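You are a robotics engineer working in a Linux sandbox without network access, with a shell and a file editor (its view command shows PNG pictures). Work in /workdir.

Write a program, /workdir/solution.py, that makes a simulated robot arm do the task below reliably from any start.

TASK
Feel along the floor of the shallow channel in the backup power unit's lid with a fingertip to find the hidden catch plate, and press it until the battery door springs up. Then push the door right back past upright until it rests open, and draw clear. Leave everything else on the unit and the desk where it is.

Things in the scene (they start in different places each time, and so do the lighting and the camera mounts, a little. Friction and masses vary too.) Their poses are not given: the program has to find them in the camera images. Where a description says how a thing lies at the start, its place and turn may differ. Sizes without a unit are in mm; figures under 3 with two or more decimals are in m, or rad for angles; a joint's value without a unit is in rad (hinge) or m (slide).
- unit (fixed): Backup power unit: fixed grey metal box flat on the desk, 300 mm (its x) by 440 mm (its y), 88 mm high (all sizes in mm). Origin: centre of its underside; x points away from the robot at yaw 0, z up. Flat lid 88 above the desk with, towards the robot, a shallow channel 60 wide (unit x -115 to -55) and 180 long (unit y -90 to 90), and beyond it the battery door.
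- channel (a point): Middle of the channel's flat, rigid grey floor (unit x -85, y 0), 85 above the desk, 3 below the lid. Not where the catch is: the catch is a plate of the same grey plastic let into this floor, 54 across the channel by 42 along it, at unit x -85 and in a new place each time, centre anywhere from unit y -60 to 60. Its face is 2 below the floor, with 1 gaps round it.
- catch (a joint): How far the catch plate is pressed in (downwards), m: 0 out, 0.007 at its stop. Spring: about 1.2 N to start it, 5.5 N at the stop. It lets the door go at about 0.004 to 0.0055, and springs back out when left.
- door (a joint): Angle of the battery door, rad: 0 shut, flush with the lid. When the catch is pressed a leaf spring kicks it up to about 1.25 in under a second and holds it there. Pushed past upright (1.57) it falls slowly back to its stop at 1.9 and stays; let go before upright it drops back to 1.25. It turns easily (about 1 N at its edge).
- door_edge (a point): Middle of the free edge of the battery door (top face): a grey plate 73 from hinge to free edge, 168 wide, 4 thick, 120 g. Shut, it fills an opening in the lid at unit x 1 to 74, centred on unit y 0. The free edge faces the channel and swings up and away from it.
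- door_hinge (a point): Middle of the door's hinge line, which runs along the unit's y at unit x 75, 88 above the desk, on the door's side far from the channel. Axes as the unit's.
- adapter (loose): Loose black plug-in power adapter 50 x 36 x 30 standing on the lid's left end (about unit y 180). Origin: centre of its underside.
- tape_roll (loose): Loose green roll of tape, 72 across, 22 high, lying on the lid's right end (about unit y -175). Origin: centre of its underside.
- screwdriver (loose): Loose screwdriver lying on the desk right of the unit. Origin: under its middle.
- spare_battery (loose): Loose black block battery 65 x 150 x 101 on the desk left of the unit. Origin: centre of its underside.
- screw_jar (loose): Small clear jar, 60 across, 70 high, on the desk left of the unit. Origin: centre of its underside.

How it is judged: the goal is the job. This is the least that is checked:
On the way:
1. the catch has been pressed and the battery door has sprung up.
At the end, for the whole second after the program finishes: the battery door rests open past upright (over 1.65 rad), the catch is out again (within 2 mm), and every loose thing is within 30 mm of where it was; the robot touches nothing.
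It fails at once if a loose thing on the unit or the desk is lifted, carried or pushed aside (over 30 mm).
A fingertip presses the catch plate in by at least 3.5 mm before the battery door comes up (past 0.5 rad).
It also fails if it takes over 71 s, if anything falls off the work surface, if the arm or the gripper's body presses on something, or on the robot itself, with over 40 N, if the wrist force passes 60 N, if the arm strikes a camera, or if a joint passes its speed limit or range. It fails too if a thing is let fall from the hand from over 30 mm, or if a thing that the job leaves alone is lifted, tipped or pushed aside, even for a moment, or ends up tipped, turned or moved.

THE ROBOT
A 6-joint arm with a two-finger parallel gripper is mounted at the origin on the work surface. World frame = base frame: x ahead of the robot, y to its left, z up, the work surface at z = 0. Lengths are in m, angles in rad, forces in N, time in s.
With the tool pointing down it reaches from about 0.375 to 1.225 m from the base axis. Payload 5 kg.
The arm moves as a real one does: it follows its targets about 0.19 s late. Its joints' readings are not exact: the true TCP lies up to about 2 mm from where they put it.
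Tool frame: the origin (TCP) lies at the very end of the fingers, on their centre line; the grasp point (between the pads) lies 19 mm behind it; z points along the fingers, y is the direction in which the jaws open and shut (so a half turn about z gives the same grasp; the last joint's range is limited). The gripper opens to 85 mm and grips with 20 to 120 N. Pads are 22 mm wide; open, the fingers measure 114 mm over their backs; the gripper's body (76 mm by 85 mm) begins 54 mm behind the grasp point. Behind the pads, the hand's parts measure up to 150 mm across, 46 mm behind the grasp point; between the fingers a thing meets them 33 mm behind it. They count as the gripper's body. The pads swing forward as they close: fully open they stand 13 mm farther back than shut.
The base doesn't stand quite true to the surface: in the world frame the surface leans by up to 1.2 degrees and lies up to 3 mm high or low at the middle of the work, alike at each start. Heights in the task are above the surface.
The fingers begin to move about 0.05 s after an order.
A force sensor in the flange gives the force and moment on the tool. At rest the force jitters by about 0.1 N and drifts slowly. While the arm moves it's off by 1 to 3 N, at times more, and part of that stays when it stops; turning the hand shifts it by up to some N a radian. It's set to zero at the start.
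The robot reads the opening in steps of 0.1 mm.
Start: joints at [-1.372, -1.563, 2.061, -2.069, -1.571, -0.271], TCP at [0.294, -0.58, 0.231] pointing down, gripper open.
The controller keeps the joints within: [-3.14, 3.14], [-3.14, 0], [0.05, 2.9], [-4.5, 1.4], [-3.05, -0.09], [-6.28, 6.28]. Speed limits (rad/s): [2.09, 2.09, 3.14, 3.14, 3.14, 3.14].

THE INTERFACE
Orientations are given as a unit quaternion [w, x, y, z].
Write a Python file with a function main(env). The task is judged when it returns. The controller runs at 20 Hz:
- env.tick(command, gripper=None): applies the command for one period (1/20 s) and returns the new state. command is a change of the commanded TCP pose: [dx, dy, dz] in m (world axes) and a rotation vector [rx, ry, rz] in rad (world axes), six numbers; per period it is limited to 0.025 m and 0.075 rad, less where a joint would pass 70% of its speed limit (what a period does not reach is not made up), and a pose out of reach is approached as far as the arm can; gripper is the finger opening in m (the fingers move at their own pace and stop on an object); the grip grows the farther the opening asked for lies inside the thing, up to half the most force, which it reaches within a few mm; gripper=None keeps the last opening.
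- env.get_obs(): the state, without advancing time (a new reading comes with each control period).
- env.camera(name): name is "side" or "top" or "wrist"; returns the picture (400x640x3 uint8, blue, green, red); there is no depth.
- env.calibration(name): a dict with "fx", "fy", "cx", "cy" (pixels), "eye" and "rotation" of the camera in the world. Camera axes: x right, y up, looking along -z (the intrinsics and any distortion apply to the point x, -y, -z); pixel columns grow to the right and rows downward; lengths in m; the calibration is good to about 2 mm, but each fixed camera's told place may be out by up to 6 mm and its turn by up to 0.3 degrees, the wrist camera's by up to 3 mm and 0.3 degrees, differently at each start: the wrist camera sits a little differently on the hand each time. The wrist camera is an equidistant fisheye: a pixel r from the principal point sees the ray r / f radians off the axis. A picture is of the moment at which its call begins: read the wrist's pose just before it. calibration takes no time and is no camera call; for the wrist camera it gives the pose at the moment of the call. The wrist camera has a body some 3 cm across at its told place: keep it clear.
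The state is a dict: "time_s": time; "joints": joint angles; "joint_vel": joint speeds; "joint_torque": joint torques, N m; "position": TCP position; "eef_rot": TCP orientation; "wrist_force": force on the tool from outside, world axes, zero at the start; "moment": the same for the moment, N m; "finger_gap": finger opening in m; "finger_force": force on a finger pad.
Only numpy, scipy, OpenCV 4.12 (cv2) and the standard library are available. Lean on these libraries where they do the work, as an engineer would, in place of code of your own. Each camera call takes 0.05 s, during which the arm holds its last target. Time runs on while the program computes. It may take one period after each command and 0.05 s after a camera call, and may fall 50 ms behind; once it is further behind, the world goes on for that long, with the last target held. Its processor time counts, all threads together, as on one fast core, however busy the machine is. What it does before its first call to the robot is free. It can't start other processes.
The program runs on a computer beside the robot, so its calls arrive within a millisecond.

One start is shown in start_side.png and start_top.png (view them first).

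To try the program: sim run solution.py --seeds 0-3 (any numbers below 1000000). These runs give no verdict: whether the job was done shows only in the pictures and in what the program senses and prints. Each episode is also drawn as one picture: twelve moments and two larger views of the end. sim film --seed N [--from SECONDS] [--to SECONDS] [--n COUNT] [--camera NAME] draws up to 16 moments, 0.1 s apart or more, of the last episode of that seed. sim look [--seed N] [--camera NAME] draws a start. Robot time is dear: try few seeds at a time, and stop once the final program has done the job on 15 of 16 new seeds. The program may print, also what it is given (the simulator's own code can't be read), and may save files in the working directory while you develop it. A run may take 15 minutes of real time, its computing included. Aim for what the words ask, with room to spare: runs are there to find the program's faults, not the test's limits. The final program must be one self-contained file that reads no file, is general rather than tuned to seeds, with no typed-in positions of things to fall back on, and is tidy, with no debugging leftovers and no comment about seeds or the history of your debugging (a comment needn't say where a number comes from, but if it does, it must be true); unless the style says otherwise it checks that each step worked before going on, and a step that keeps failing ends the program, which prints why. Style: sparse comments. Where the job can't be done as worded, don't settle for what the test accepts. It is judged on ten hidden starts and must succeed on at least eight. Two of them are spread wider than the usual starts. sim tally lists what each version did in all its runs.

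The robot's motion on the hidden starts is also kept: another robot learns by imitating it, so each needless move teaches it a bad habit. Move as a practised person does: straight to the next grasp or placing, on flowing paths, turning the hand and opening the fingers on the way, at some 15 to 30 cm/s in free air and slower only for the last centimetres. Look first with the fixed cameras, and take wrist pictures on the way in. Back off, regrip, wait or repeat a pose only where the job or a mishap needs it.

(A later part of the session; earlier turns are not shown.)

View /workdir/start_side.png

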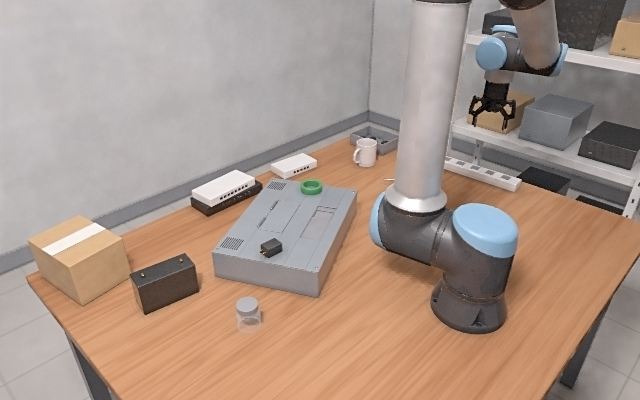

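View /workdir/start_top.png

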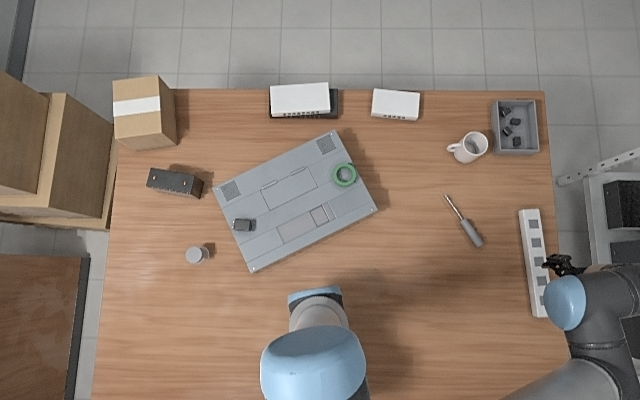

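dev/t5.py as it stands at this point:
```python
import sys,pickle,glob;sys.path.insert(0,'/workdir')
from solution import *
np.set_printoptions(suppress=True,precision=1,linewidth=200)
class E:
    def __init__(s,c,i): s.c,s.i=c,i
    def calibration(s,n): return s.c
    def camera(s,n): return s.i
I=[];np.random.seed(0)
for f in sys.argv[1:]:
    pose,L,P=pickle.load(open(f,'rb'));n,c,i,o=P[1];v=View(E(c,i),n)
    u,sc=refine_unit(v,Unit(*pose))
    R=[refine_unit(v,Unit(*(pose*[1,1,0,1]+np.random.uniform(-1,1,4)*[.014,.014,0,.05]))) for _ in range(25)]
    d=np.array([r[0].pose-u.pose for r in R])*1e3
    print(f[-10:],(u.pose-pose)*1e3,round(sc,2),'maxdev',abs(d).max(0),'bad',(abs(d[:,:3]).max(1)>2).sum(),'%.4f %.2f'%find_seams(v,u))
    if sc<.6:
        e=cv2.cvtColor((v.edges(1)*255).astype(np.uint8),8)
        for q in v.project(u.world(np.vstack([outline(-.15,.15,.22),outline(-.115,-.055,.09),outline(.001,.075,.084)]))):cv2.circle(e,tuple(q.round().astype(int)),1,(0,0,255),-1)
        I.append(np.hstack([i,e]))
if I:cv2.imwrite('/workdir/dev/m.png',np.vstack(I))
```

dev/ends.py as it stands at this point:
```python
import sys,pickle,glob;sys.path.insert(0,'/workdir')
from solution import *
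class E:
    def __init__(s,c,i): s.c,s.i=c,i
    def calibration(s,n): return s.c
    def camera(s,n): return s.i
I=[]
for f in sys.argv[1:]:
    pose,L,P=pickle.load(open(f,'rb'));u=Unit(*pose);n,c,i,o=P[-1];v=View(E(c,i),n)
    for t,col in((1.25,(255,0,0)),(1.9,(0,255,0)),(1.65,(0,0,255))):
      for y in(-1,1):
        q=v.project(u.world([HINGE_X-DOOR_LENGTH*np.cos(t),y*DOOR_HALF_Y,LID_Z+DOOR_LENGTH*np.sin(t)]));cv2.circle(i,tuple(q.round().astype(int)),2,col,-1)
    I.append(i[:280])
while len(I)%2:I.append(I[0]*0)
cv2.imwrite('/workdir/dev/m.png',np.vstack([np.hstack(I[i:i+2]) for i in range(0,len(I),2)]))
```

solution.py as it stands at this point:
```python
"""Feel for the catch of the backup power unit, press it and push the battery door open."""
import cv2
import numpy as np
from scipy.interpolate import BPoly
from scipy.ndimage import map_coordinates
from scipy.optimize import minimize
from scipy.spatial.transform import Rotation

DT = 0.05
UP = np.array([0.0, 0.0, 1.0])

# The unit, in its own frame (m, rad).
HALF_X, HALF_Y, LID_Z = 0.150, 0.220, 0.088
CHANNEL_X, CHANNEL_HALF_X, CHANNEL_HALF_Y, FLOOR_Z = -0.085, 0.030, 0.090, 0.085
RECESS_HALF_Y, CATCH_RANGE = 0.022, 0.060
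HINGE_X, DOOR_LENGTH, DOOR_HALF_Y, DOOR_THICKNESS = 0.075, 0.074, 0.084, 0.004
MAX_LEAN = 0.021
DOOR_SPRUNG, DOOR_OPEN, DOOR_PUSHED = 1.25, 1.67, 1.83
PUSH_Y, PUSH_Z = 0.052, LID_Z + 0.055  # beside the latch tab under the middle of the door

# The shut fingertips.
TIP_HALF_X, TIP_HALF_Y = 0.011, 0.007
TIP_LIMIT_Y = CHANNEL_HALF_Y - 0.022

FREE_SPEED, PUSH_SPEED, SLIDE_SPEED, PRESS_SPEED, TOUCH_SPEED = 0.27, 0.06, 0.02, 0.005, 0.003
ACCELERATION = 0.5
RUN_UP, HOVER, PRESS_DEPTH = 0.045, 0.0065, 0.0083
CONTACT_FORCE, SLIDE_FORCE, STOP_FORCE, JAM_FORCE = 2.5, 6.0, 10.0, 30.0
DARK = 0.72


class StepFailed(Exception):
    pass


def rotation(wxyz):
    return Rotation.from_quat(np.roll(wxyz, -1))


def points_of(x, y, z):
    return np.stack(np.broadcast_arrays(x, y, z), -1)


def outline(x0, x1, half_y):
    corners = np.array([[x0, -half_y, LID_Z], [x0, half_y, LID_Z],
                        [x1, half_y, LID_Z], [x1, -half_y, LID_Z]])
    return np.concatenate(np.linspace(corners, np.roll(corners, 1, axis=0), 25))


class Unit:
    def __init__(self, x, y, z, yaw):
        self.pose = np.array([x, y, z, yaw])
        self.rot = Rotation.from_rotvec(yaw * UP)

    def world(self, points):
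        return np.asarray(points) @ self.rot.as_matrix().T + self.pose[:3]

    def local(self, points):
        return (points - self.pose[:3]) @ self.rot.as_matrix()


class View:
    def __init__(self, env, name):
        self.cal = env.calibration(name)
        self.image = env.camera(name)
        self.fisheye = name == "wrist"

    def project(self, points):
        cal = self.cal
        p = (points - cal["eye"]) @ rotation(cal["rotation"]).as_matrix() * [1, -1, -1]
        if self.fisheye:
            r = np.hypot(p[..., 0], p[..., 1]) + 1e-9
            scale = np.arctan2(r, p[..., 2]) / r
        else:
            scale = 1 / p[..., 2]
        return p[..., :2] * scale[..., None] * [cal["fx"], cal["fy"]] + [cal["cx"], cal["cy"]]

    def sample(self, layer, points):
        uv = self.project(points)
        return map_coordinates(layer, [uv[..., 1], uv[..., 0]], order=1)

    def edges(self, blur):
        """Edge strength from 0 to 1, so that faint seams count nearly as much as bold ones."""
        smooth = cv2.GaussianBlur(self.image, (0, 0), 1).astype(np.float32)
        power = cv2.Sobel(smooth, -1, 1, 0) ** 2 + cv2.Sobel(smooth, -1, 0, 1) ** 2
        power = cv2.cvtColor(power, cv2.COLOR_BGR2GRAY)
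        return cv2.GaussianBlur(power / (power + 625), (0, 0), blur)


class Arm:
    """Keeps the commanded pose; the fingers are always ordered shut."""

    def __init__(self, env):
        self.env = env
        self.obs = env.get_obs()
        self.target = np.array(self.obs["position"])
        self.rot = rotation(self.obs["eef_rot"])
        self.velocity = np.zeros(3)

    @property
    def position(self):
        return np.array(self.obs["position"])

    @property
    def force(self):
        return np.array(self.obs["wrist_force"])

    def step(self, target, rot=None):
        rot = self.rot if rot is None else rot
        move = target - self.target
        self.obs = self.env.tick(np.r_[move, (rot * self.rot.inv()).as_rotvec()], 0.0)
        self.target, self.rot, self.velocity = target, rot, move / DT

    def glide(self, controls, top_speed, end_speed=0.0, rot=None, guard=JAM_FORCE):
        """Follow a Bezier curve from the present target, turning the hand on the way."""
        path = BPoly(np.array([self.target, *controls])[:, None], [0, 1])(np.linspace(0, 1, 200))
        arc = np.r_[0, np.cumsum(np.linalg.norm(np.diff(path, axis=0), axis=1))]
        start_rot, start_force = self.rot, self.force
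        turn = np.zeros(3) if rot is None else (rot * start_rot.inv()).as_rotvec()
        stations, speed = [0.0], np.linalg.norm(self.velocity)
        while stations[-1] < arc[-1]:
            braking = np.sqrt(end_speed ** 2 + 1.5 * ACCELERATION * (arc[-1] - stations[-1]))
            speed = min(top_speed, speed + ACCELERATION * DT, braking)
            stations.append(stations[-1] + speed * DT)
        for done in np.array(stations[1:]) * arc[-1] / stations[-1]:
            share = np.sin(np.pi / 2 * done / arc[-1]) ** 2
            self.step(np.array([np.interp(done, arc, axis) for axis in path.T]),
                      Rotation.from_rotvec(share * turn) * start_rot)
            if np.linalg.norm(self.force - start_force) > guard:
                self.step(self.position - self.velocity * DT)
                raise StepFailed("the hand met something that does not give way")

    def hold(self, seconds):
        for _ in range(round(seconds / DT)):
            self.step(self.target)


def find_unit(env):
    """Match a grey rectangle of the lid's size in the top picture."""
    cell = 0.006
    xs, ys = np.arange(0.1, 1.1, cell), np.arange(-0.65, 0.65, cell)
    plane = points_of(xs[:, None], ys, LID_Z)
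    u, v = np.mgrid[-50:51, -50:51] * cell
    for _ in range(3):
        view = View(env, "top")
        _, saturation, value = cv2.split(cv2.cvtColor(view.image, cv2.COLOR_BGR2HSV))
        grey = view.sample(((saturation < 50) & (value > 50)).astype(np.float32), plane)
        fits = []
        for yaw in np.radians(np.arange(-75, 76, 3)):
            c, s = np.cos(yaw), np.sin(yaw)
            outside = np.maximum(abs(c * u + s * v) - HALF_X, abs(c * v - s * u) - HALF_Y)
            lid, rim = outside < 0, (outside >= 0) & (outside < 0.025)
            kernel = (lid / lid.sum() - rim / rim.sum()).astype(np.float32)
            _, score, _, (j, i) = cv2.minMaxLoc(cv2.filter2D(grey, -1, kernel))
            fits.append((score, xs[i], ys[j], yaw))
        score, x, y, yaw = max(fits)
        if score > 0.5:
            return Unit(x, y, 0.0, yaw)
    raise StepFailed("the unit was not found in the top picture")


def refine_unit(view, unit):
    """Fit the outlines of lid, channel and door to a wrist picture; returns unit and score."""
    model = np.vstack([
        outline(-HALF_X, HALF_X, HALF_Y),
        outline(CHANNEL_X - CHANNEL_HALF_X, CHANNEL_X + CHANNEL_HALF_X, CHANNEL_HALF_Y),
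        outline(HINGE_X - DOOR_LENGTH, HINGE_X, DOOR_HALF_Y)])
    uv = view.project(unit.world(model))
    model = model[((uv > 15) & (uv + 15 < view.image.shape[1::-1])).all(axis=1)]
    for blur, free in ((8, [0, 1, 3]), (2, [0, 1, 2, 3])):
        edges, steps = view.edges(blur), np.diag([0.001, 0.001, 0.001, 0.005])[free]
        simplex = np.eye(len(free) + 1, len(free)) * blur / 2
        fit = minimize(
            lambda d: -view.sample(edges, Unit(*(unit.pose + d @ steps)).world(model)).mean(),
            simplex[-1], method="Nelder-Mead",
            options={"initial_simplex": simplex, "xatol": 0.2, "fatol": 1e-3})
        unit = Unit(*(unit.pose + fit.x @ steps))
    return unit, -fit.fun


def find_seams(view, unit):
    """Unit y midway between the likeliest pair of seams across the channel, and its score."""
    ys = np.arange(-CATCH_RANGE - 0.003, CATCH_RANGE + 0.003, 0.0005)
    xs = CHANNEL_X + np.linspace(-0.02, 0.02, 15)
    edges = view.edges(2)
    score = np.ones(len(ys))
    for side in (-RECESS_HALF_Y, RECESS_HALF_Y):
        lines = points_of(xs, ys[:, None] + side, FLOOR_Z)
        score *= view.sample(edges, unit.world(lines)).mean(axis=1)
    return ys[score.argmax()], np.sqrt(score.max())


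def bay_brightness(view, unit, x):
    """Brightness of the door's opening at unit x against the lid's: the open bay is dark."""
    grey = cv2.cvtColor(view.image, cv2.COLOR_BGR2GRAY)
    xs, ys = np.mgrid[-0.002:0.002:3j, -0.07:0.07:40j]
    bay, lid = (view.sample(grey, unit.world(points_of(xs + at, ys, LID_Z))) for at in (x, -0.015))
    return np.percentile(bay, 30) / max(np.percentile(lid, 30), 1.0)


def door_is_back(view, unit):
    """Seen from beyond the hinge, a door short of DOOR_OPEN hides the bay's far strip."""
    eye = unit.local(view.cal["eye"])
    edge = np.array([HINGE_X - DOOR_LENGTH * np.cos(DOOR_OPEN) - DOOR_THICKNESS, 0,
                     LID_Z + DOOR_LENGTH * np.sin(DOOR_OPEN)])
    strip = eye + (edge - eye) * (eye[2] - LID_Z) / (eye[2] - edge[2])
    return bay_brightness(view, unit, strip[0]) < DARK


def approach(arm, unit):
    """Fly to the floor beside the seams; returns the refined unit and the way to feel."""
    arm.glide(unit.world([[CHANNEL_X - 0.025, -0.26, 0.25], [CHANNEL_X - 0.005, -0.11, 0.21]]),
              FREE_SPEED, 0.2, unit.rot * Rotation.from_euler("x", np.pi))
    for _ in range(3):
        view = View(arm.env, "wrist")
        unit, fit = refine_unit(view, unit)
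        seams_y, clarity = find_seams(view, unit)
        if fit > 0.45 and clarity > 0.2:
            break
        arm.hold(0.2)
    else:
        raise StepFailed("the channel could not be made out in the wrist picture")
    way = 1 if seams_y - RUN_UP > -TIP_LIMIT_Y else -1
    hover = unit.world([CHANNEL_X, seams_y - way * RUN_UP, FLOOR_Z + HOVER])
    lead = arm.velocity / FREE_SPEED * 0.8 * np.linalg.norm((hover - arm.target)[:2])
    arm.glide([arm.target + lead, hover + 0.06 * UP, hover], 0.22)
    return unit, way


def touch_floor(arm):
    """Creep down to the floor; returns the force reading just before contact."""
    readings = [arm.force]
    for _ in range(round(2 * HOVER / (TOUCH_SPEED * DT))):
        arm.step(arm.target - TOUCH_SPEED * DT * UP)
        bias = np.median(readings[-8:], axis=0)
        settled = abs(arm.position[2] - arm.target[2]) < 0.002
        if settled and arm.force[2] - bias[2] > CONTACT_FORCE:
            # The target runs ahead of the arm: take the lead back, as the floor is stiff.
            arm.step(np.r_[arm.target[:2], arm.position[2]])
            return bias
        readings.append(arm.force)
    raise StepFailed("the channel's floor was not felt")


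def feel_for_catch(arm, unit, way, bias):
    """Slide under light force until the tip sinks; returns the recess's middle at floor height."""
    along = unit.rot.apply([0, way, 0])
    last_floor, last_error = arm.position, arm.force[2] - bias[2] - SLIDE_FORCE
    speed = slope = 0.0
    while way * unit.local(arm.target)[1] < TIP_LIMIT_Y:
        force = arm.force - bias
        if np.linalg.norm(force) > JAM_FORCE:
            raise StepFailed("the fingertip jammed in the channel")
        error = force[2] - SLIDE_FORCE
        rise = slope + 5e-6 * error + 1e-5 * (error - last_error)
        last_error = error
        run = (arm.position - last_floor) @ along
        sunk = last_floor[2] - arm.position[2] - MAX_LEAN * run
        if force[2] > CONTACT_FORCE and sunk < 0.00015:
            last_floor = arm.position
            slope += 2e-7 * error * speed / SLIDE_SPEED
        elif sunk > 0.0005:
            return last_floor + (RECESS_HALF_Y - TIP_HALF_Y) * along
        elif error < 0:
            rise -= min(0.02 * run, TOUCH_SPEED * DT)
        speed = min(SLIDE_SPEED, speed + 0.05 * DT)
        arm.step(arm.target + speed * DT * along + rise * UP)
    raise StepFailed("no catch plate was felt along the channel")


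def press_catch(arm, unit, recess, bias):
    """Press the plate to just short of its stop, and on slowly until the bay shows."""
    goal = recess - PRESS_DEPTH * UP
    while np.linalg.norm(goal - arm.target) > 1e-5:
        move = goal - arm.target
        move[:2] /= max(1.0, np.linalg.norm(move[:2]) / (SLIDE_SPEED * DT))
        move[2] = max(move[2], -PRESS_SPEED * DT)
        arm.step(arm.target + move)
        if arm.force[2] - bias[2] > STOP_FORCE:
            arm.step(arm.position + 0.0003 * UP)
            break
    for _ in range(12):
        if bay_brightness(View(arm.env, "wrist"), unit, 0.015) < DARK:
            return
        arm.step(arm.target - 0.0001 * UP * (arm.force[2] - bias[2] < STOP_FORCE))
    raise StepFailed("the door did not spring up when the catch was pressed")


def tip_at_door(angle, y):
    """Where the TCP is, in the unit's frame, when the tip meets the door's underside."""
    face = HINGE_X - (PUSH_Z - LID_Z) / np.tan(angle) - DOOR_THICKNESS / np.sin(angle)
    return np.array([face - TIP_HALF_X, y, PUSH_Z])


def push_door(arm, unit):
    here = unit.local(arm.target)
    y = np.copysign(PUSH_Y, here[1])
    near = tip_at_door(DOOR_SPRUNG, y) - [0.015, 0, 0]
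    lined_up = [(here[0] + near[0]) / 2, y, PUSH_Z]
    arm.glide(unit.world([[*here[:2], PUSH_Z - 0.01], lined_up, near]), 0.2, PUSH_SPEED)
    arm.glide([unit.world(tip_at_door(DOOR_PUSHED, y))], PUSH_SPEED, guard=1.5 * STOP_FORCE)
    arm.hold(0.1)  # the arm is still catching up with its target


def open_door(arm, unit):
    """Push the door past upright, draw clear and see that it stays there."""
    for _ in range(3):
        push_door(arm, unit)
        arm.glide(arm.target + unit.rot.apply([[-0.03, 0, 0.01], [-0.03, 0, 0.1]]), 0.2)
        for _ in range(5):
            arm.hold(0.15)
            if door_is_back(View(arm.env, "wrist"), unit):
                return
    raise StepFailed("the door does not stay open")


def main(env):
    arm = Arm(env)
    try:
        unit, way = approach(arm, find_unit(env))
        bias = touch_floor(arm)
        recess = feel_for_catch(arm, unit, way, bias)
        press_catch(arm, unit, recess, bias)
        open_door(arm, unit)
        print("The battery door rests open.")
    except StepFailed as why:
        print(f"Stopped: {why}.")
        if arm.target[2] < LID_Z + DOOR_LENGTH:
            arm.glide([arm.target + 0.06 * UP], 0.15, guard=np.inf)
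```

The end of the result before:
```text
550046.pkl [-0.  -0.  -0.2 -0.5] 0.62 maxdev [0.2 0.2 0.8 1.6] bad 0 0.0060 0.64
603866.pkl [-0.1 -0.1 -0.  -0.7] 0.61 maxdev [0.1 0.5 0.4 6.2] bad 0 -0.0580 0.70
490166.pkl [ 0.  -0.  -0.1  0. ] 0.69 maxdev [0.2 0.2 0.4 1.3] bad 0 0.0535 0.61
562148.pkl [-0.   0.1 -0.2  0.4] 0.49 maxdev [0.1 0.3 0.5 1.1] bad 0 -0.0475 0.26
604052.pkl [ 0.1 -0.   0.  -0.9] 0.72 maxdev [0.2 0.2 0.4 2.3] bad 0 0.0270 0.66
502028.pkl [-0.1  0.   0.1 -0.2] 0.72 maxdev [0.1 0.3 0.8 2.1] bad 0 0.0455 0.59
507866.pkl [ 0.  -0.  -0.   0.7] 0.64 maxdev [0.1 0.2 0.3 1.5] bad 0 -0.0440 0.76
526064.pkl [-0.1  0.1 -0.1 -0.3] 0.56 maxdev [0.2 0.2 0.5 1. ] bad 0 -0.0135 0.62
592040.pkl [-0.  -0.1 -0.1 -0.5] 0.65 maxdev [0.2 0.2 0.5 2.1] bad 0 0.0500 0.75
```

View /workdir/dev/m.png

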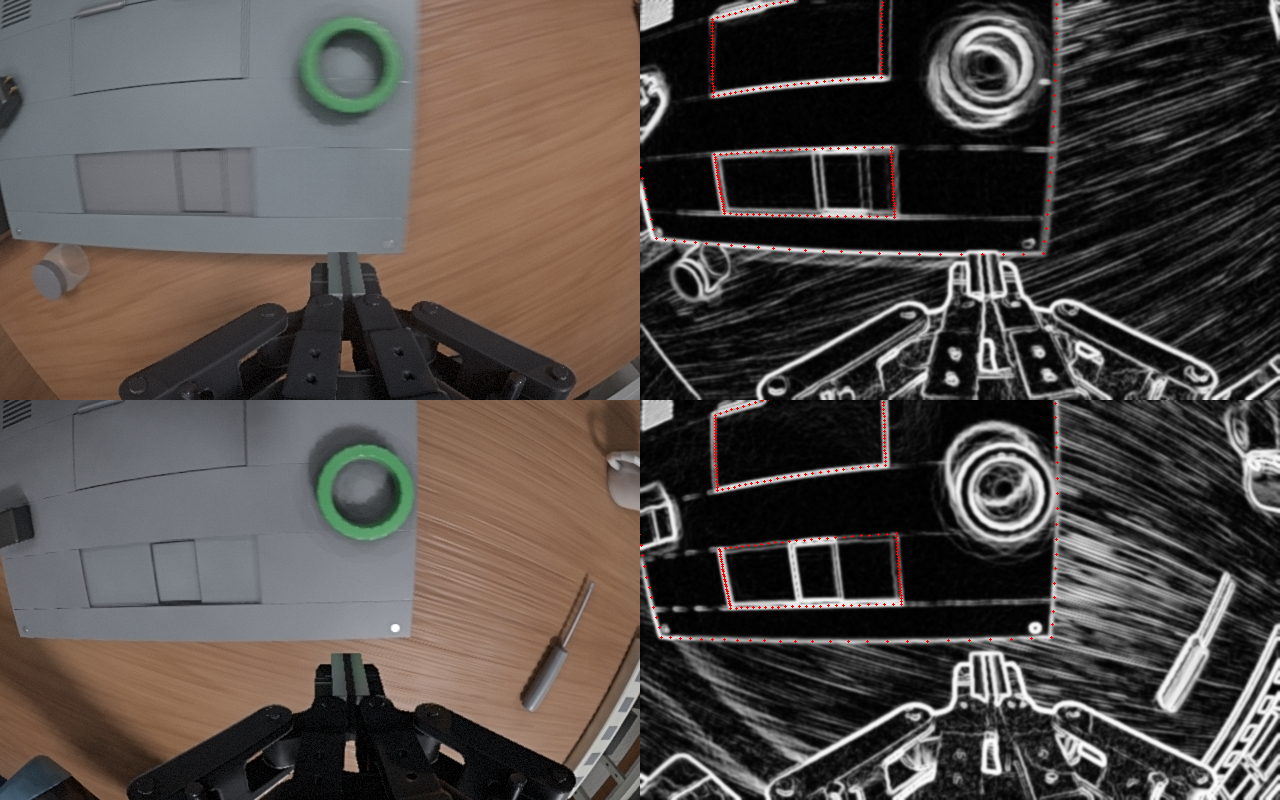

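```bash
cd /workdir; python3 - <<'E'
s=open('solution.py').read()
def rep(a,b):
    global s
    assert s.count(a)==1,a
    s=s.replace(a,b)
s=s[:s.index("    ys = np.arange(-CATCH_RANGE")]+'''    xs, ys = CHANNEL_X + np.linspace(-0.02, 0.02, 15), np.arange(-0.085, 0.085, 0.0005)
    lines = unit.world(points_of(xs, ys[:, None], FLOOR_Z))
    profile = view.sample(view.edges(2), lines).mean(axis=1)
    centres = ys[abs(ys) < CATCH_RANGE + 0.002]
    right, left = (np.interp(centres + side * RECESS_HALF_Y, ys, profile) for side in (-1, 1))
    plain = (abs(abs(ys - centres[:, None]) - RECESS_HALF_Y) > 0.009) & (abs(ys) < 0.078)
    score = np.sqrt(left * right) - 0.5 * (profile * plain).max(axis=1)
    return centres[score.argmax()], score.max()


'''+s[s.index("def bay_brightness"):]
rep("FREE_SPEED, 0.2, unit.rot","FREE_SPEED, 0.15, unit.rot")
rep("FREE_SPEED * 0.8 *","FREE_SPEED *")
rep("fit > 0.45 and clarity > 0.2","fit > 0.4 and clarity > 0.12")
rep("MAX_LEAN = 0.021\n","")
rep("# The shut fingertips.","MAX_LEAN = 0.021\n\n# The shut fingertips.")
rep("door\n\nMAX_LEAN","door\nMAX_LEAN")
open('solution.py','w').write(s)
E
python3 dev/t5.py dev/r_* dev/old/r_*; mv dev/r_* dev/old
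cat solution.py dev/wrap.txt > dev/short.py; cat >> dev/short.py <<'E'
_pd=push_door;_a=[1.5,DOOR_PUSHED,DOOR_PUSHED]
def push_door(a,u):
    global DOOR_PUSHED
    DOOR_PUSHED=_a.pop(0);_pd(a,u)
E
sim run dev/short.py --seeds 21-21
```

```text
550046.pkl [-0.  -0.  -0.2 -0.5] 0.62 maxdev [0.2 0.2 0.8 1.6] bad 0 0.0055 0.61
603866.pkl [-0.1 -0.1 -0.  -0.7] 0.61 maxdev [0.1 0.5 0.4 6.2] bad 0 -0.0580 0.66
490166.pkl [ 0.  -0.  -0.1  0. ] 0.69 maxdev [0.2 0.2 0.4 1.3] bad 0 0.0530 0.56
562148.pkl [-0.   0.1 -0.2  0.4] 0.49 maxdev [0.1 0.3 0.5 1.1] bad 0 -0.0460 0.18
604052.pkl [ 0.1 -0.   0.  -0.9] 0.72 maxdev [0.2 0.2 0.4 2.3] bad 0 0.0270 0.62
502028.pkl [-0.1  0.   0.1 -0.2] 0.72 maxdev [0.1 0.3 0.8 2.1] bad 0 0.0450 0.54
507866.pkl [ 0.  -0.  -0.   0.7] 0.64 maxdev [0.1 0.2 0.3 1.5] bad 0 -0.0440 0.74
526064.pkl [-0.1  0.1 -0.1 -0.3] 0.56 maxdev [0.2 0.2 0.5 1. ] bad 0 -0.0135 0.59
592040.pkl [-0.  -0.1 -0.1 -0.5] 0.65 maxdev [0.2 0.2 0.5 2.1] bad 0 0.0495 0.59
seed 21: ran (16.8 s, 0.15 s of it while the program computed)
  peaks (forces smoothed over 0.04 s; joint_speed as a share of its limit): {'wrist_N': 13.95, 'joint_speed': 0.31}
  printed:
    0.15 find_unit [ 562.  -50.    0. -576.]
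    2.40 refine_unit [ 560.3  -57.5   -5.4 -591.9] 0.6758
    2.45 find_seams 0.058 0.5822
    5.35 touch_floor [-0.052   0.9729  0.4381] at [-84.9  13.   86.6] peakF 15.1
    7.65 feel_for_catch [-84.6  57.6  87. ] at [-85.   51.8  86.2] peakF 15.3
    9.10 bay_brightness 0.0923
    9.10 press_catch None at [-84.5  57.6  79.5] peakF 6.4
    10.75 push_door None at [ 52.5  52.  143. ] peakF 5.2
    11.85 bay_brightness 0.8327
    12.05 bay_brightness 0.8134
    12.25 bay_brightness 0.8074
    12.45 bay_brightness 0.8092
    12.65 bay_brightness 0.8018
    14.40 push_door None at [ 70.6  52.  143. ] peakF 2.1
    15.50 bay_brightness 0.3747
    The battery door rests open.
seed 21 drawn, picture: /workdir/pics/film_12_21.png
1 run
```

```bash
cd /workdir; sed -i 's/^DARK = 0.72/DARK = 0.65/' solution.py; sim run solution.py --seeds 100-107
cat > dev/mont.py <<'E'
import sys,glob,cv2,numpy as np
I=[]
for s in range(int(sys.argv[1]),int(sys.argv[2])+1):
    i=cv2.resize(cv2.imread(glob.glob(f'/workdir/pics/film_*_{s}.png')[-1])[675:],None,fx=.8,fy=.8,interpolation=cv2.INTER_AREA);cv2.putText(i,str(s),(10,50),0,1,(0,255,255),2);I.append(i)
cv2.imwrite('/workdir/dev/m.png',np.vstack([np.hstack(I[i:i+2]) for i in range(0,len(I),2)]))
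E
python3 dev/mont.py 100 107
```

View /workdir/dev/m.png

```text
seed 100: ran (13.87 s, 0.07 s of it while the program computed)
  peaks (forces smoothed over 0.04 s; joint_speed as a share of its limit): {'wrist_N': 15.53, 'joint_speed': 0.36}
  printed:
    The battery door rests open.
seed 101: ran (13.38 s, 0.08 s of it while the program computed)
  peaks (forces smoothed over 0.04 s; joint_speed as a share of its limit): {'wrist_N': 11.86, 'joint_speed': 0.24}
  printed:
    The battery door rests open.
seed 102: ran (12.65 s)
  peaks (forces smoothed over 0.04 s; joint_speed as a share of its limit): {'wrist_N': 12.16, 'joint_speed': 0.33}
  printed:
    The battery door rests open.
seed 103: ran (12.6 s, 0.05 s of it while the program computed)
  peaks (forces smoothed over 0.04 s; joint_speed as a share of its limit): {'wrist_N': 15.64, 'joint_speed': 0.31}
  printed:
    The battery door rests open.
seed 104: ran (13.51 s, 0.06 s of it while the program computed)
  peaks (forces smoothed over 0.04 s; joint_speed as a share of its limit): {'wrist_N': 17.81, 'joint_speed': 0.25}
  printed:
    The battery door rests open.
seed 105: ran (13.92 s, 0.07 s of it while the program computed)
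  peaks (forces smoothed over 0.04 s; joint_speed as a share of its limit): {'wrist_N': 14.82, 'joint_speed': 0.24}
  printed:
    The battery door rests open.
seed 106: ran (13.51 s, 0.06 s of it while the program computed)
  peaks (forces smoothed over 0.04 s; joint_speed as a share of its limit): {'wrist_N': 11.37, 'joint_speed': 0.33}
  printed:
    The battery door rests open.
seed 107: ran (12.95 s, 0.05 s of it while the program computed)
  peaks (forces smoothed over 0.04 s; joint_speed as a share of its limit): {'wrist_N': 11.97, 'joint_speed': 0.23}
  printed:
    The battery door rests open.
seed 100 drawn, picture: /workdir/pics/film_20_100.png
seed 101 drawn, picture: /workdir/pics/film_20_101.png
seed 102 drawn, picture: /workdir/pics/film_20_102.png
seed 103 drawn, picture: /workdir/pics/film_20_103.png
seed 104 drawn, picture: /workdir/pics/film_20_104.png
seed 105 drawn, picture: /workdir/pics/film_20_105.png
seed 106 drawn, picture: /workdir/pics/film_20_106.png
seed 107 drawn, picture: /workdir/pics/film_20_107.png
8 run
```

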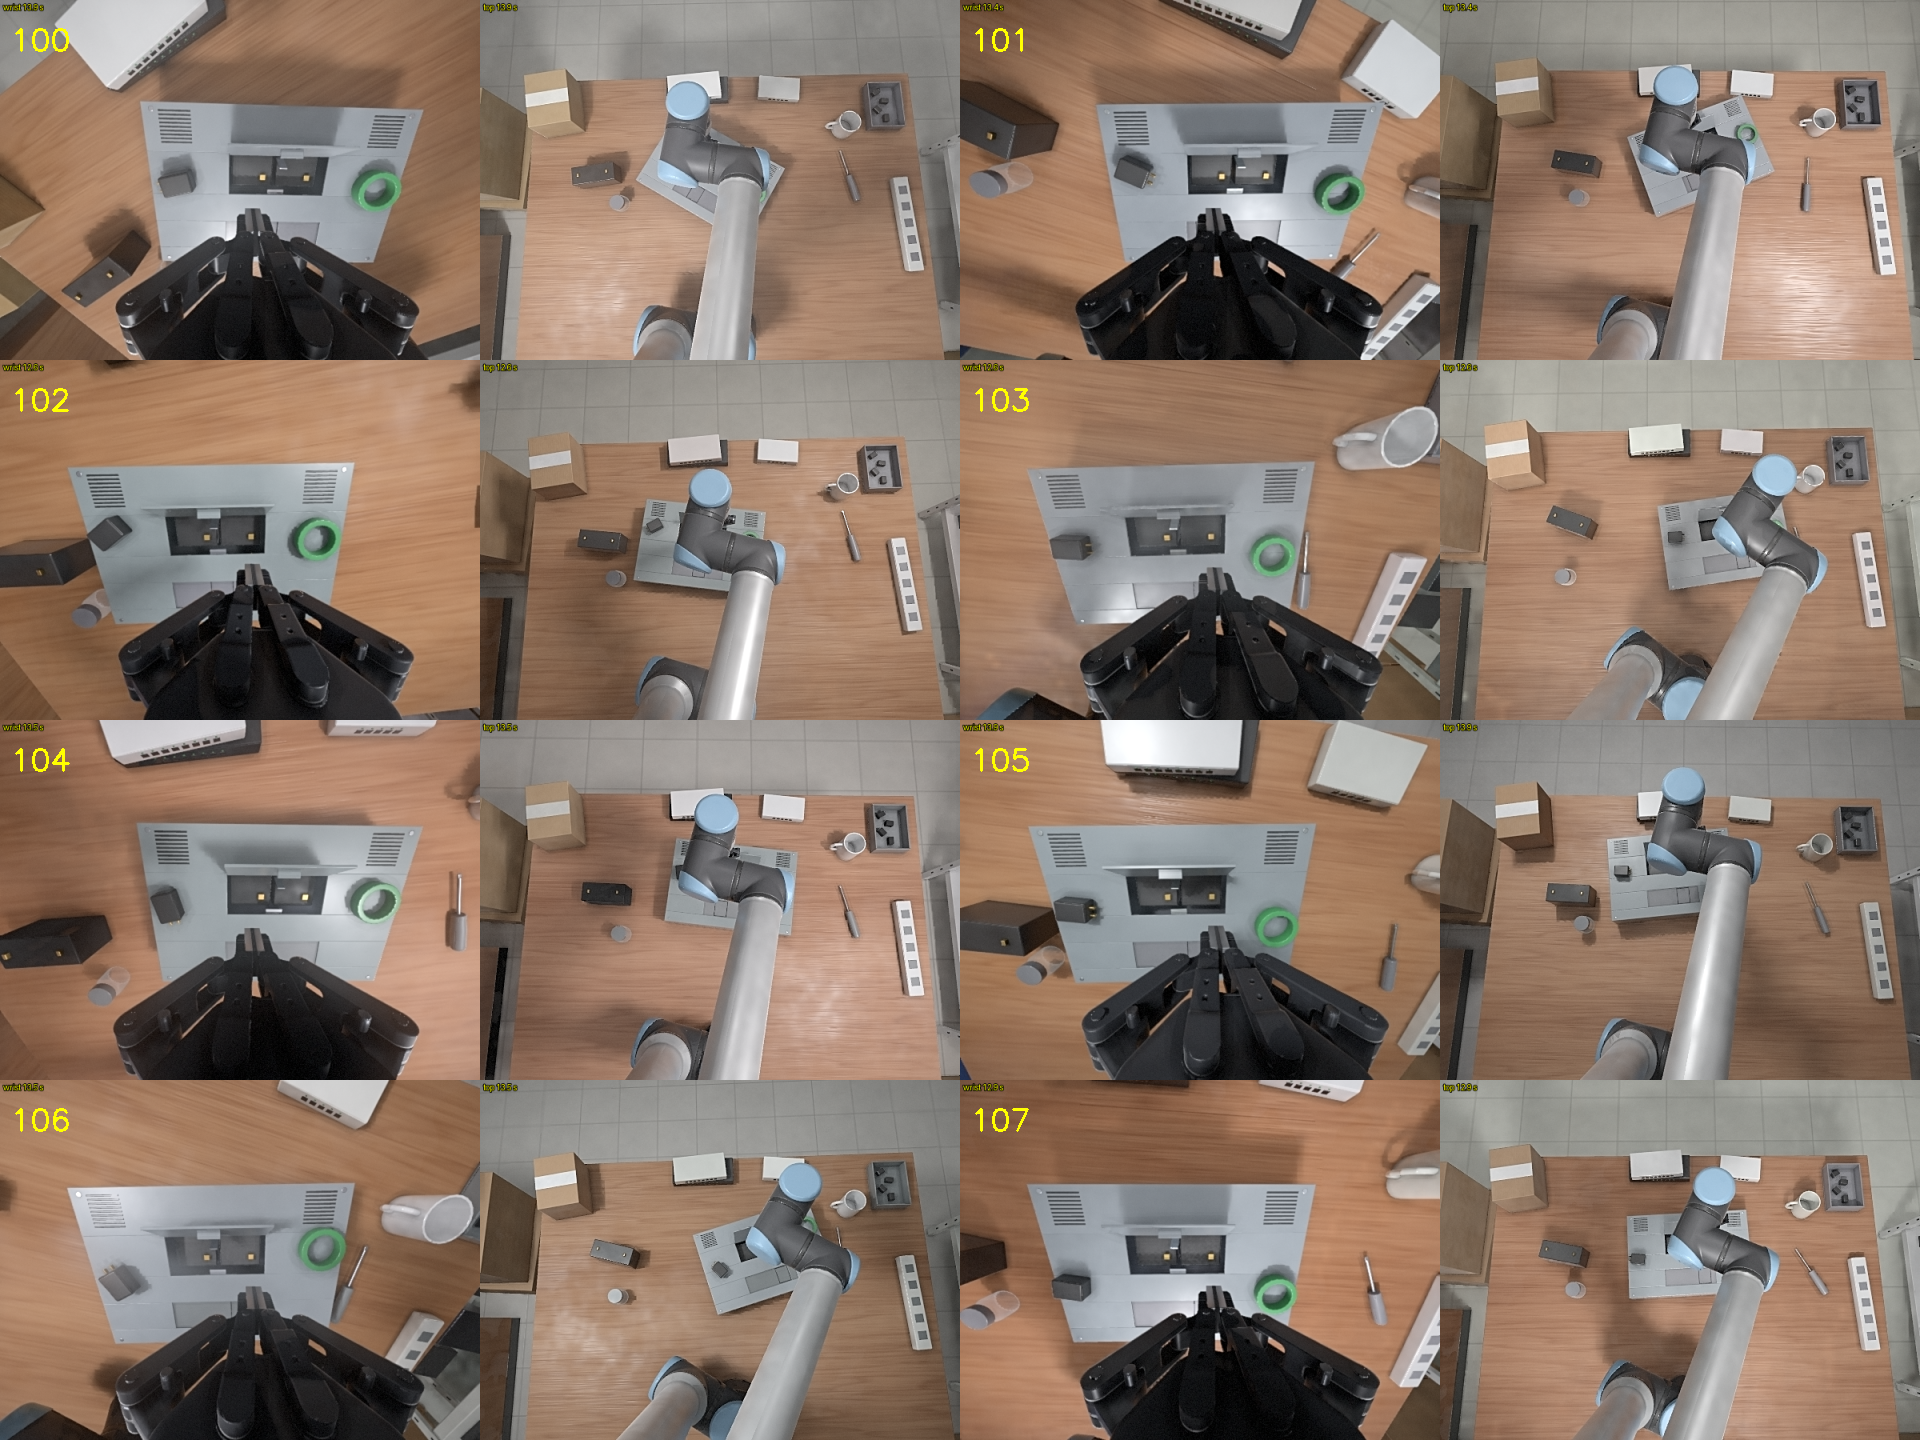

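```bash
cd /workdir; sim run solution.py --seeds 108-115 | grep -v drawn; python3 dev/mont.py 108 115; sim tally; cat solution.py | sed -n '1,32p;150,300p'
```

View /workdir/dev/m.png

```text
seed 108: ran (12.78 s, 0.08 s of it while the program computed)
  peaks (forces smoothed over 0.04 s; joint_speed as a share of its limit): {'wrist_N': 14.12, 'joint_speed': 0.27}
  printed:
    The battery door rests open.
seed 109: ran (13.73 s, 0.08 s of it while the program computed)
  peaks (forces smoothed over 0.04 s; joint_speed as a share of its limit): {'wrist_N': 10.2, 'joint_speed': 0.29}
  printed:
    The battery door rests open.
seed 110: ran (13.77 s, 0.07 s of it while the program computed)
  peaks (forces smoothed over 0.04 s; joint_speed as a share of its limit): {'wrist_N': 15.22, 'joint_speed': 0.23}
  printed:
    The battery door rests open.
seed 111: ran (13.47 s, 0.07 s of it while the program computed)
  peaks (forces smoothed over 0.04 s; joint_speed as a share of its limit): {'wrist_N': 16.45, 'joint_speed': 0.25}
  printed:
    The battery door rests open.
seed 112: ran (13.35 s, 0.05 s of it while the program computed)
  peaks (forces smoothed over 0.04 s; joint_speed as a share of its limit): {'wrist_N': 14.44, 'joint_speed': 0.26}
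  printed:
    The battery door rests open.
seed 113: ran (12.86 s, 0.06 s of it while the program computed)
  peaks (forces smoothed over 0.04 s; joint_speed as a share of its limit): {'wrist_N': 10.51, 'joint_speed': 0.22}
  printed:
    The battery door rests open.
seed 114: ran (12.42 s, 0.07 s of it while the program computed)
  peaks (forces smoothed over 0.04 s; joint_speed as a share of its limit): {'wrist_N': 11.97, 'joint_speed': 0.27}
  printed:
    The battery door rests open.
seed 115: ran (12.64 s, 0.14 s of it while the program computed)
  peaks (forces smoothed over 0.04 s; joint_speed as a share of its limit): {'wrist_N': 11.17, 'joint_speed': 0.27}
  printed:
    The battery door rests open.
8 run
version 1, dev/grab.py: 1 runs, on seeds 0; peak wrist force 0 N, highest fall 0 mm, largest shift of a thing to be left alone 0 mm
version 2, dev/exp1.py: 1 runs, on seeds 2; peak wrist force 62 N, highest fall 0 mm, largest shift of a thing to be left alone 0 mm
version 3, dev/logged.py: 1 runs, on seeds 2; peak wrist force 15 N, highest fall 0 mm, largest shift of a thing to be left alone 0 mm
version 4, dev/logged.py: 4 runs, on seeds 7-10; peak wrist force 16 N, highest fall 0 mm, largest shift of a thing to be left alone 0 mm
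version 5, dev/logged.py: 4 runs, on seeds 13-16; peak wrist force 17 N, highest fall 0 mm, largest shift of a thing to be left alone 0 mm
version 6, dev/short.py: 1 runs, on seeds 21; peak wrist force 14 N, highest fall 0 mm, largest shift of a thing to be left alone 0 mm
version 7, solution.py as it stands: 16 runs, on seeds 100-115; peak wrist force 18 N, highest fall 0 mm, largest shift of a thing to be left alone 0 mm
"""Feel for the catch of the backup power unit, press it and push the battery door open."""
import cv2
import numpy as np
from scipy.interpolate import BPoly
from scipy.ndimage import map_coordinates
from scipy.optimize import minimize
from scipy.spatial.transform import Rotation

DT = 0.05
UP = np.array([0.0, 0.0, 1.0])

# The unit, in its own frame (m, rad).
HALF_X, HALF_Y, LID_Z = 0.150, 0.220, 0.088
CHANNEL_X, CHANNEL_HALF_X, CHANNEL_HALF_Y, FLOOR_Z = -0.085, 0.030, 0.090, 0.085
RECESS_HALF_Y, CATCH_RANGE = 0.022, 0.060
HINGE_X, DOOR_LENGTH, DOOR_HALF_Y, DOOR_THICKNESS = 0.075, 0.074, 0.084, 0.004
DOOR_SPRUNG, DOOR_OPEN, DOOR_PUSHED = 1.25, 1.67, 1.83
PUSH_Y, PUSH_Z = 0.052, LID_Z + 0.055  # beside the latch tab under the middle of the door
MAX_LEAN = 0.021

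# The shut fingertips.
TIP_HALF_X, TIP_HALF_Y = 0.011, 0.007
TIP_LIMIT_Y = CHANNEL_HALF_Y - 0.022

FREE_SPEED, PUSH_SPEED, SLIDE_SPEED, PRESS_SPEED, TOUCH_SPEED = 0.27, 0.06, 0.02, 0.005, 0.003
ACCELERATION = 0.5
RUN_UP, HOVER, PRESS_DEPTH = 0.045, 0.0065, 0.0083
CONTACT_FORCE, SLIDE_FORCE, STOP_FORCE, JAM_FORCE = 2.5, 6.0, 10.0, 30.0
DARK = 0.65


class StepFailed(Exception):
            c, s = np.cos(yaw), np.sin(yaw)
            outside = np.maximum(abs(c * u + s * v) - HALF_X, abs(c * v - s * u) - HALF_Y)
            lid, rim = outside < 0, (outside >= 0) & (outside < 0.025)
            kernel = (lid / lid.sum() - rim / rim.sum()).astype(np.float32)
            _, score, _, (j, i) = cv2.minMaxLoc(cv2.filter2D(grey, -1, kernel))
            fits.append((score, xs[i], ys[j], yaw))
        score, x, y, yaw = max(fits)
        if score > 0.5:
            return Unit(x, y, 0.0, yaw)
    raise StepFailed("the unit was not found in the top picture")


def refine_unit(view, unit):
    """Fit the outlines of lid, channel and door to a wrist picture; returns unit and score."""
    model = np.vstack([
        outline(-HALF_X, HALF_X, HALF_Y),
        outline(CHANNEL_X - CHANNEL_HALF_X, CHANNEL_X + CHANNEL_HALF_X, CHANNEL_HALF_Y),
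        outline(HINGE_X - DOOR_LENGTH, HINGE_X, DOOR_HALF_Y)])
    uv = view.project(unit.world(model))
    model = model[((uv > 15) & (uv + 15 < view.image.shape[1::-1])).all(axis=1)]
    for blur, free in ((8, [0, 1, 3]), (2, [0, 1, 2, 3])):
        edges, steps = view.edges(blur), np.diag([0.001, 0.001, 0.001, 0.005])[free]
        simplex = np.eye(len(free) + 1, len(free)) * blur / 2
        fit = minimize(
            lambda d: -view.sample(edges, Unit(*(unit.pose + d @ steps)).world(model)).mean(),
            simplex[-1], method="Nelder-Mead",
            options={"initial_simplex": simplex, "xatol": 0.2, "fatol": 1e-3})
        unit = Unit(*(unit.pose + fit.x @ steps))
    return unit, -fit.fun


def find_seams(view, unit):
    """Unit y midway between the likeliest pair of seams across the channel, and its score."""
    xs, ys = CHANNEL_X + np.linspace(-0.02, 0.02, 15), np.arange(-0.085, 0.085, 0.0005)
    lines = unit.world(points_of(xs, ys[:, None], FLOOR_Z))
    profile = view.sample(view.edges(2), lines).mean(axis=1)
    centres = ys[abs(ys) < CATCH_RANGE + 0.002]
    right, left = (np.interp(centres + side * RECESS_HALF_Y, ys, profile) for side in (-1, 1))
    plain = (abs(abs(ys - centres[:, None]) - RECESS_HALF_Y) > 0.009) & (abs(ys) < 0.078)
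    score = np.sqrt(left * right) - 0.5 * (profile * plain).max(axis=1)
    return centres[score.argmax()], score.max()


def bay_brightness(view, unit, x):
    """Brightness of the door's opening at unit x against the lid's: the open bay is dark."""
    grey = cv2.cvtColor(view.image, cv2.COLOR_BGR2GRAY)
    xs, ys = np.mgrid[-0.002:0.002:3j, -0.07:0.07:40j]
    bay, lid = (view.sample(grey, unit.world(points_of(xs + at, ys, LID_Z))) for at in (x, -0.015))
    return np.percentile(bay, 30) / max(np.percentile(lid, 30), 1.0)


def door_is_back(view, unit):
    """Seen from beyond the hinge, a door short of DOOR_OPEN hides the bay's far strip."""
    eye = unit.local(view.cal["eye"])
    edge = np.array([HINGE_X - DOOR_LENGTH * np.cos(DOOR_OPEN) - DOOR_THICKNESS, 0,
                     LID_Z + DOOR_LENGTH * np.sin(DOOR_OPEN)])
    strip = eye + (edge - eye) * (eye[2] - LID_Z) / (eye[2] - edge[2])
    return bay_brightness(view, unit, strip[0]) < DARK


def approach(arm, unit):
    """Fly to the floor beside the seams; returns the refined unit and the way to feel."""
    arm.glide(unit.world([[CHANNEL_X - 0.025, -0.26, 0.25], [CHANNEL_X - 0.005, -0.11, 0.21]]),
              FREE_SPEED, 0.15, unit.rot * Rotation.from_euler("x", np.pi))
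    for _ in range(3):
        view = View(arm.env, "wrist")
        unit, fit = refine_unit(view, unit)
        seams_y, clarity = find_seams(view, unit)
        if fit > 0.4 and clarity > 0.12:
            break
        arm.hold(0.2)
    else:
        raise StepFailed("the channel could not be made out in the wrist picture")
    way = 1 if seams_y - RUN_UP > -TIP_LIMIT_Y else -1
    hover = unit.world([CHANNEL_X, seams_y - way * RUN_UP, FLOOR_Z + HOVER])
    lead = arm.velocity / FREE_SPEED * np.linalg.norm((hover - arm.target)[:2])
    arm.glide([arm.target + lead, hover + 0.06 * UP, hover], 0.22)
    return unit, way


def touch_floor(arm):
    """Creep down to the floor; returns the force reading just before contact."""
    readings = [arm.force]
    for _ in range(round(2 * HOVER / (TOUCH_SPEED * DT))):
        arm.step(arm.target - TOUCH_SPEED * DT * UP)
        bias = np.median(readings[-8:], axis=0)
        settled = abs(arm.position[2] - arm.target[2]) < 0.002
        if settled and arm.force[2] - bias[2] > CONTACT_FORCE:
            # The target runs ahead of the arm: take the lead back, as the floor is stiff.
            arm.step(np.r_[arm.target[:2], arm.position[2]])
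            return bias
        readings.append(arm.force)
    raise StepFailed("the channel's floor was not felt")


def feel_for_catch(arm, unit, way, bias):
    """Slide under light force until the tip sinks; returns the recess's middle at floor height."""
    along = unit.rot.apply([0, way, 0])
    last_floor, last_error = arm.position, arm.force[2] - bias[2] - SLIDE_FORCE
    speed = slope = 0.0
    while way * unit.local(arm.target)[1] < TIP_LIMIT_Y:
        force = arm.force - bias
        if np.linalg.norm(force) > JAM_FORCE:
            raise StepFailed("the fingertip jammed in the channel")
        error = force[2] - SLIDE_FORCE
        rise = slope + 5e-6 * error + 1e-5 * (error - last_error)
        last_error = error
        run = (arm.position - last_floor) @ along
        sunk = last_floor[2] - arm.position[2] - MAX_LEAN * run
        if force[2] > CONTACT_FORCE and sunk < 0.00015:
            last_floor = arm.position
            slope += 2e-7 * error * speed / SLIDE_SPEED
        elif sunk > 0.0005:
            return last_floor + (RECESS_HALF_Y - TIP_HALF_Y) * along
        elif error < 0:
            rise -= min(0.02 * run, TOUCH_SPEED * DT)
        speed = min(SLIDE_SPEED, speed + 0.05 * DT)
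        arm.step(arm.target + speed * DT * along + rise * UP)
    raise StepFailed("no catch plate was felt along the channel")


def press_catch(arm, unit, recess, bias):
    """Press the plate to just short of its stop, and on slowly until the bay shows."""
    goal = recess - PRESS_DEPTH * UP
    while np.linalg.norm(goal - arm.target) > 1e-5:
        move = goal - arm.target
        move[:2] /= max(1.0, np.linalg.norm(move[:2]) / (SLIDE_SPEED * DT))
        move[2] = max(move[2], -PRESS_SPEED * DT)
        arm.step(arm.target + move)
        if arm.force[2] - bias[2] > STOP_FORCE:
            arm.step(arm.position + 0.0003 * UP)
            break
    for _ in range(12):
        if bay_brightness(View(arm.env, "wrist"), unit, 0.015) < DARK:
            return
        arm.step(arm.target - 0.0001 * UP * (arm.force[2] - bias[2] < STOP_FORCE))
    raise StepFailed("the door did not spring up when the catch was pressed")


def tip_at_door(angle, y):
    """Where the TCP is, in the unit's frame, when the tip meets the door's underside."""
    face = HINGE_X - (PUSH_Z - LID_Z) / np.tan(angle) - DOOR_THICKNESS / np.sin(angle)
    return np.array([face - TIP_HALF_X, y, PUSH_Z])


def push_door(arm, unit):
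    here = unit.local(arm.target)
    y = np.copysign(PUSH_Y, here[1])
    near = tip_at_door(DOOR_SPRUNG, y) - [0.015, 0, 0]
    lined_up = [(here[0] + near[0]) / 2, y, PUSH_Z]
    arm.glide(unit.world([[*here[:2], PUSH_Z - 0.01], lined_up, near]), 0.2, PUSH_SPEED)
```

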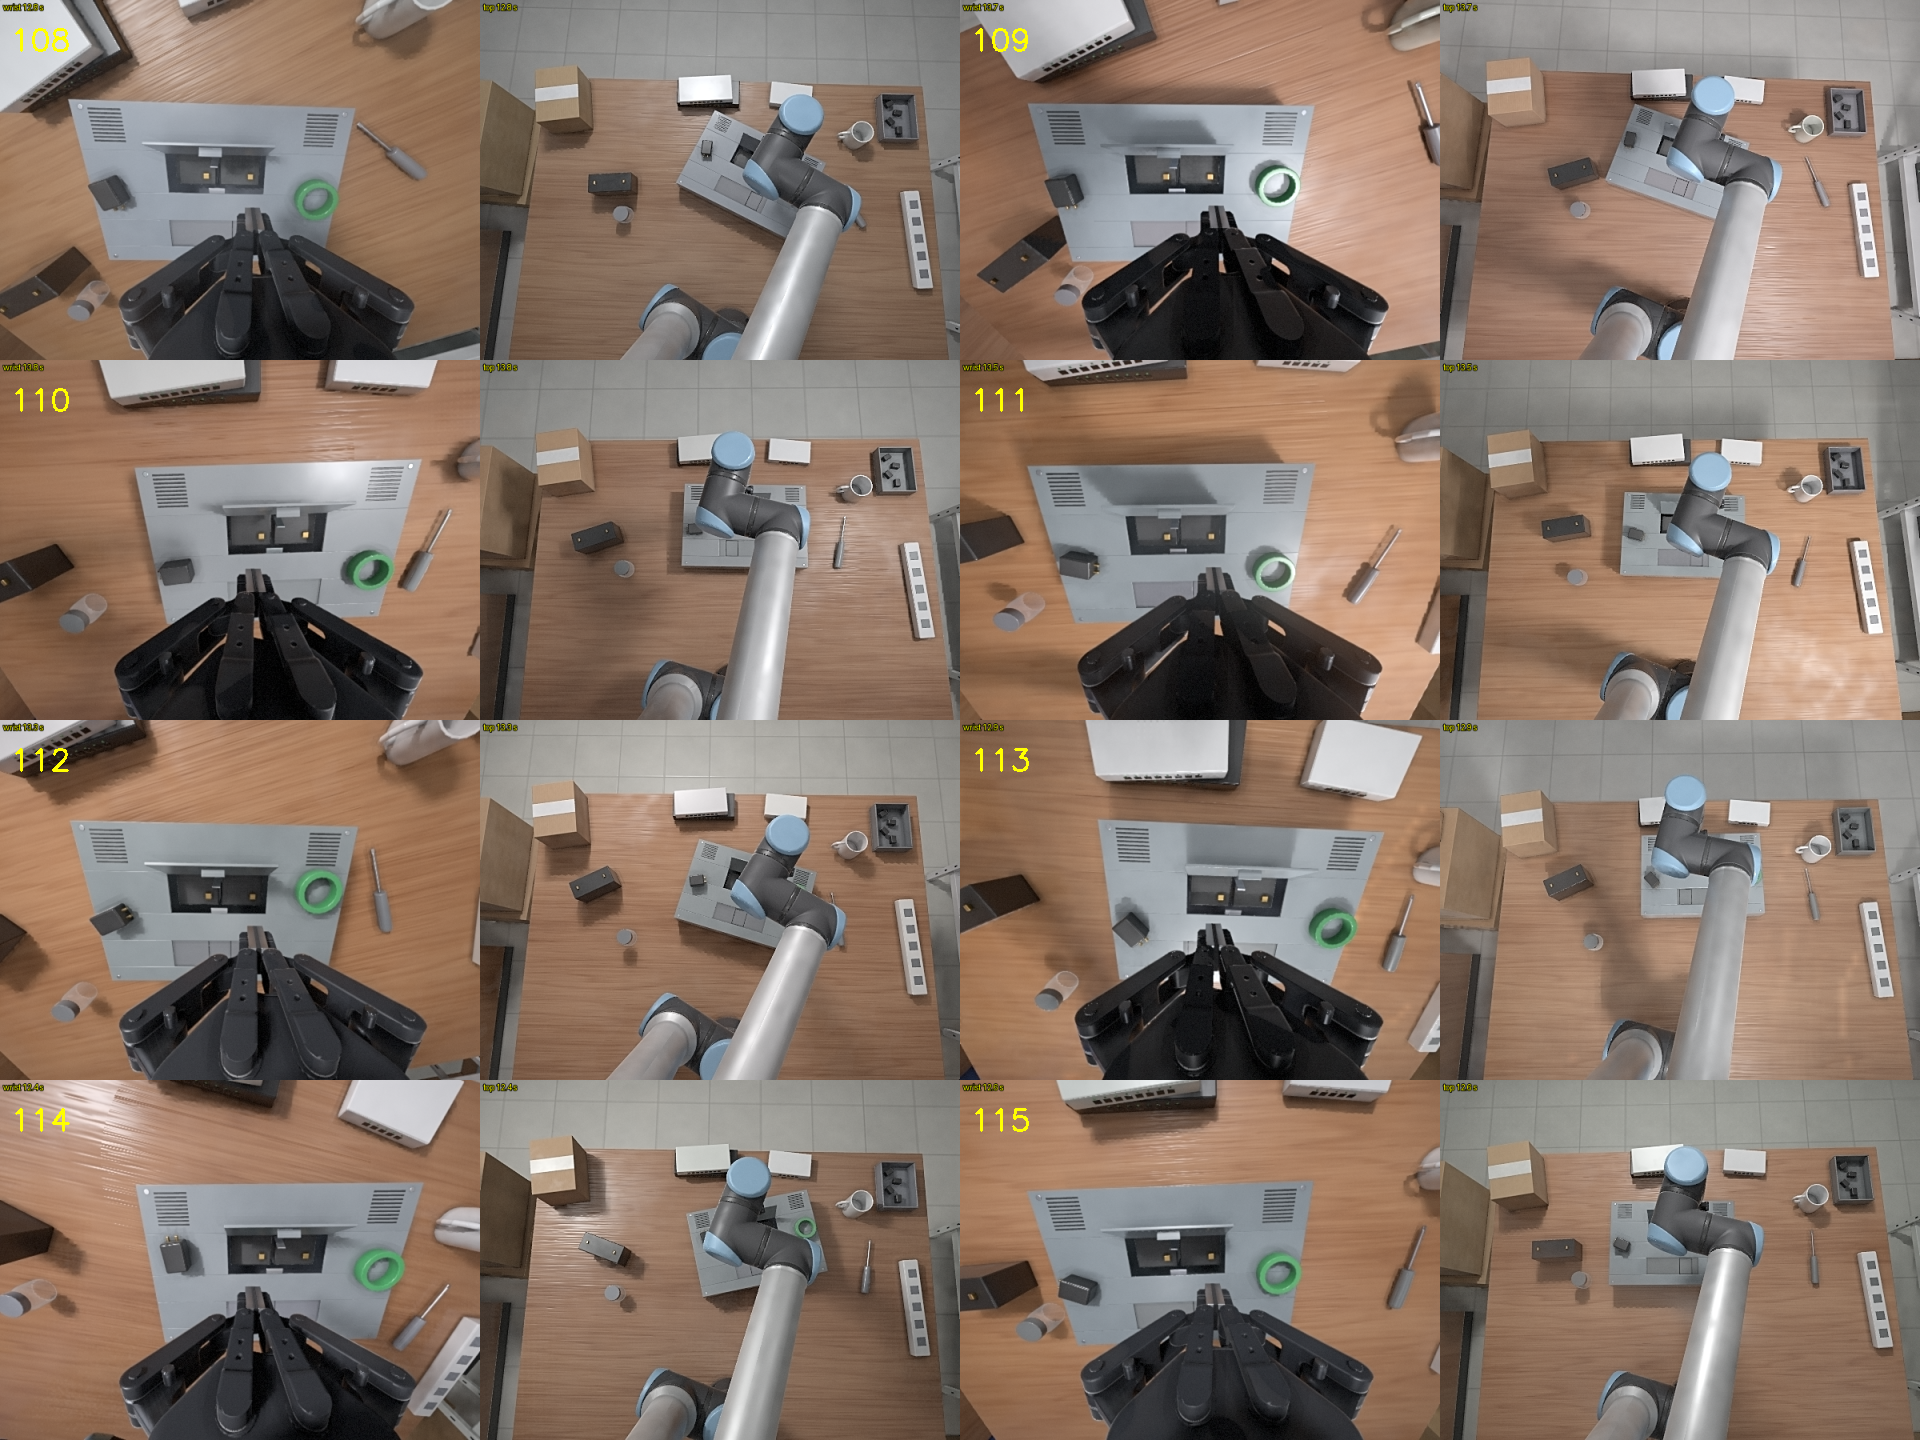

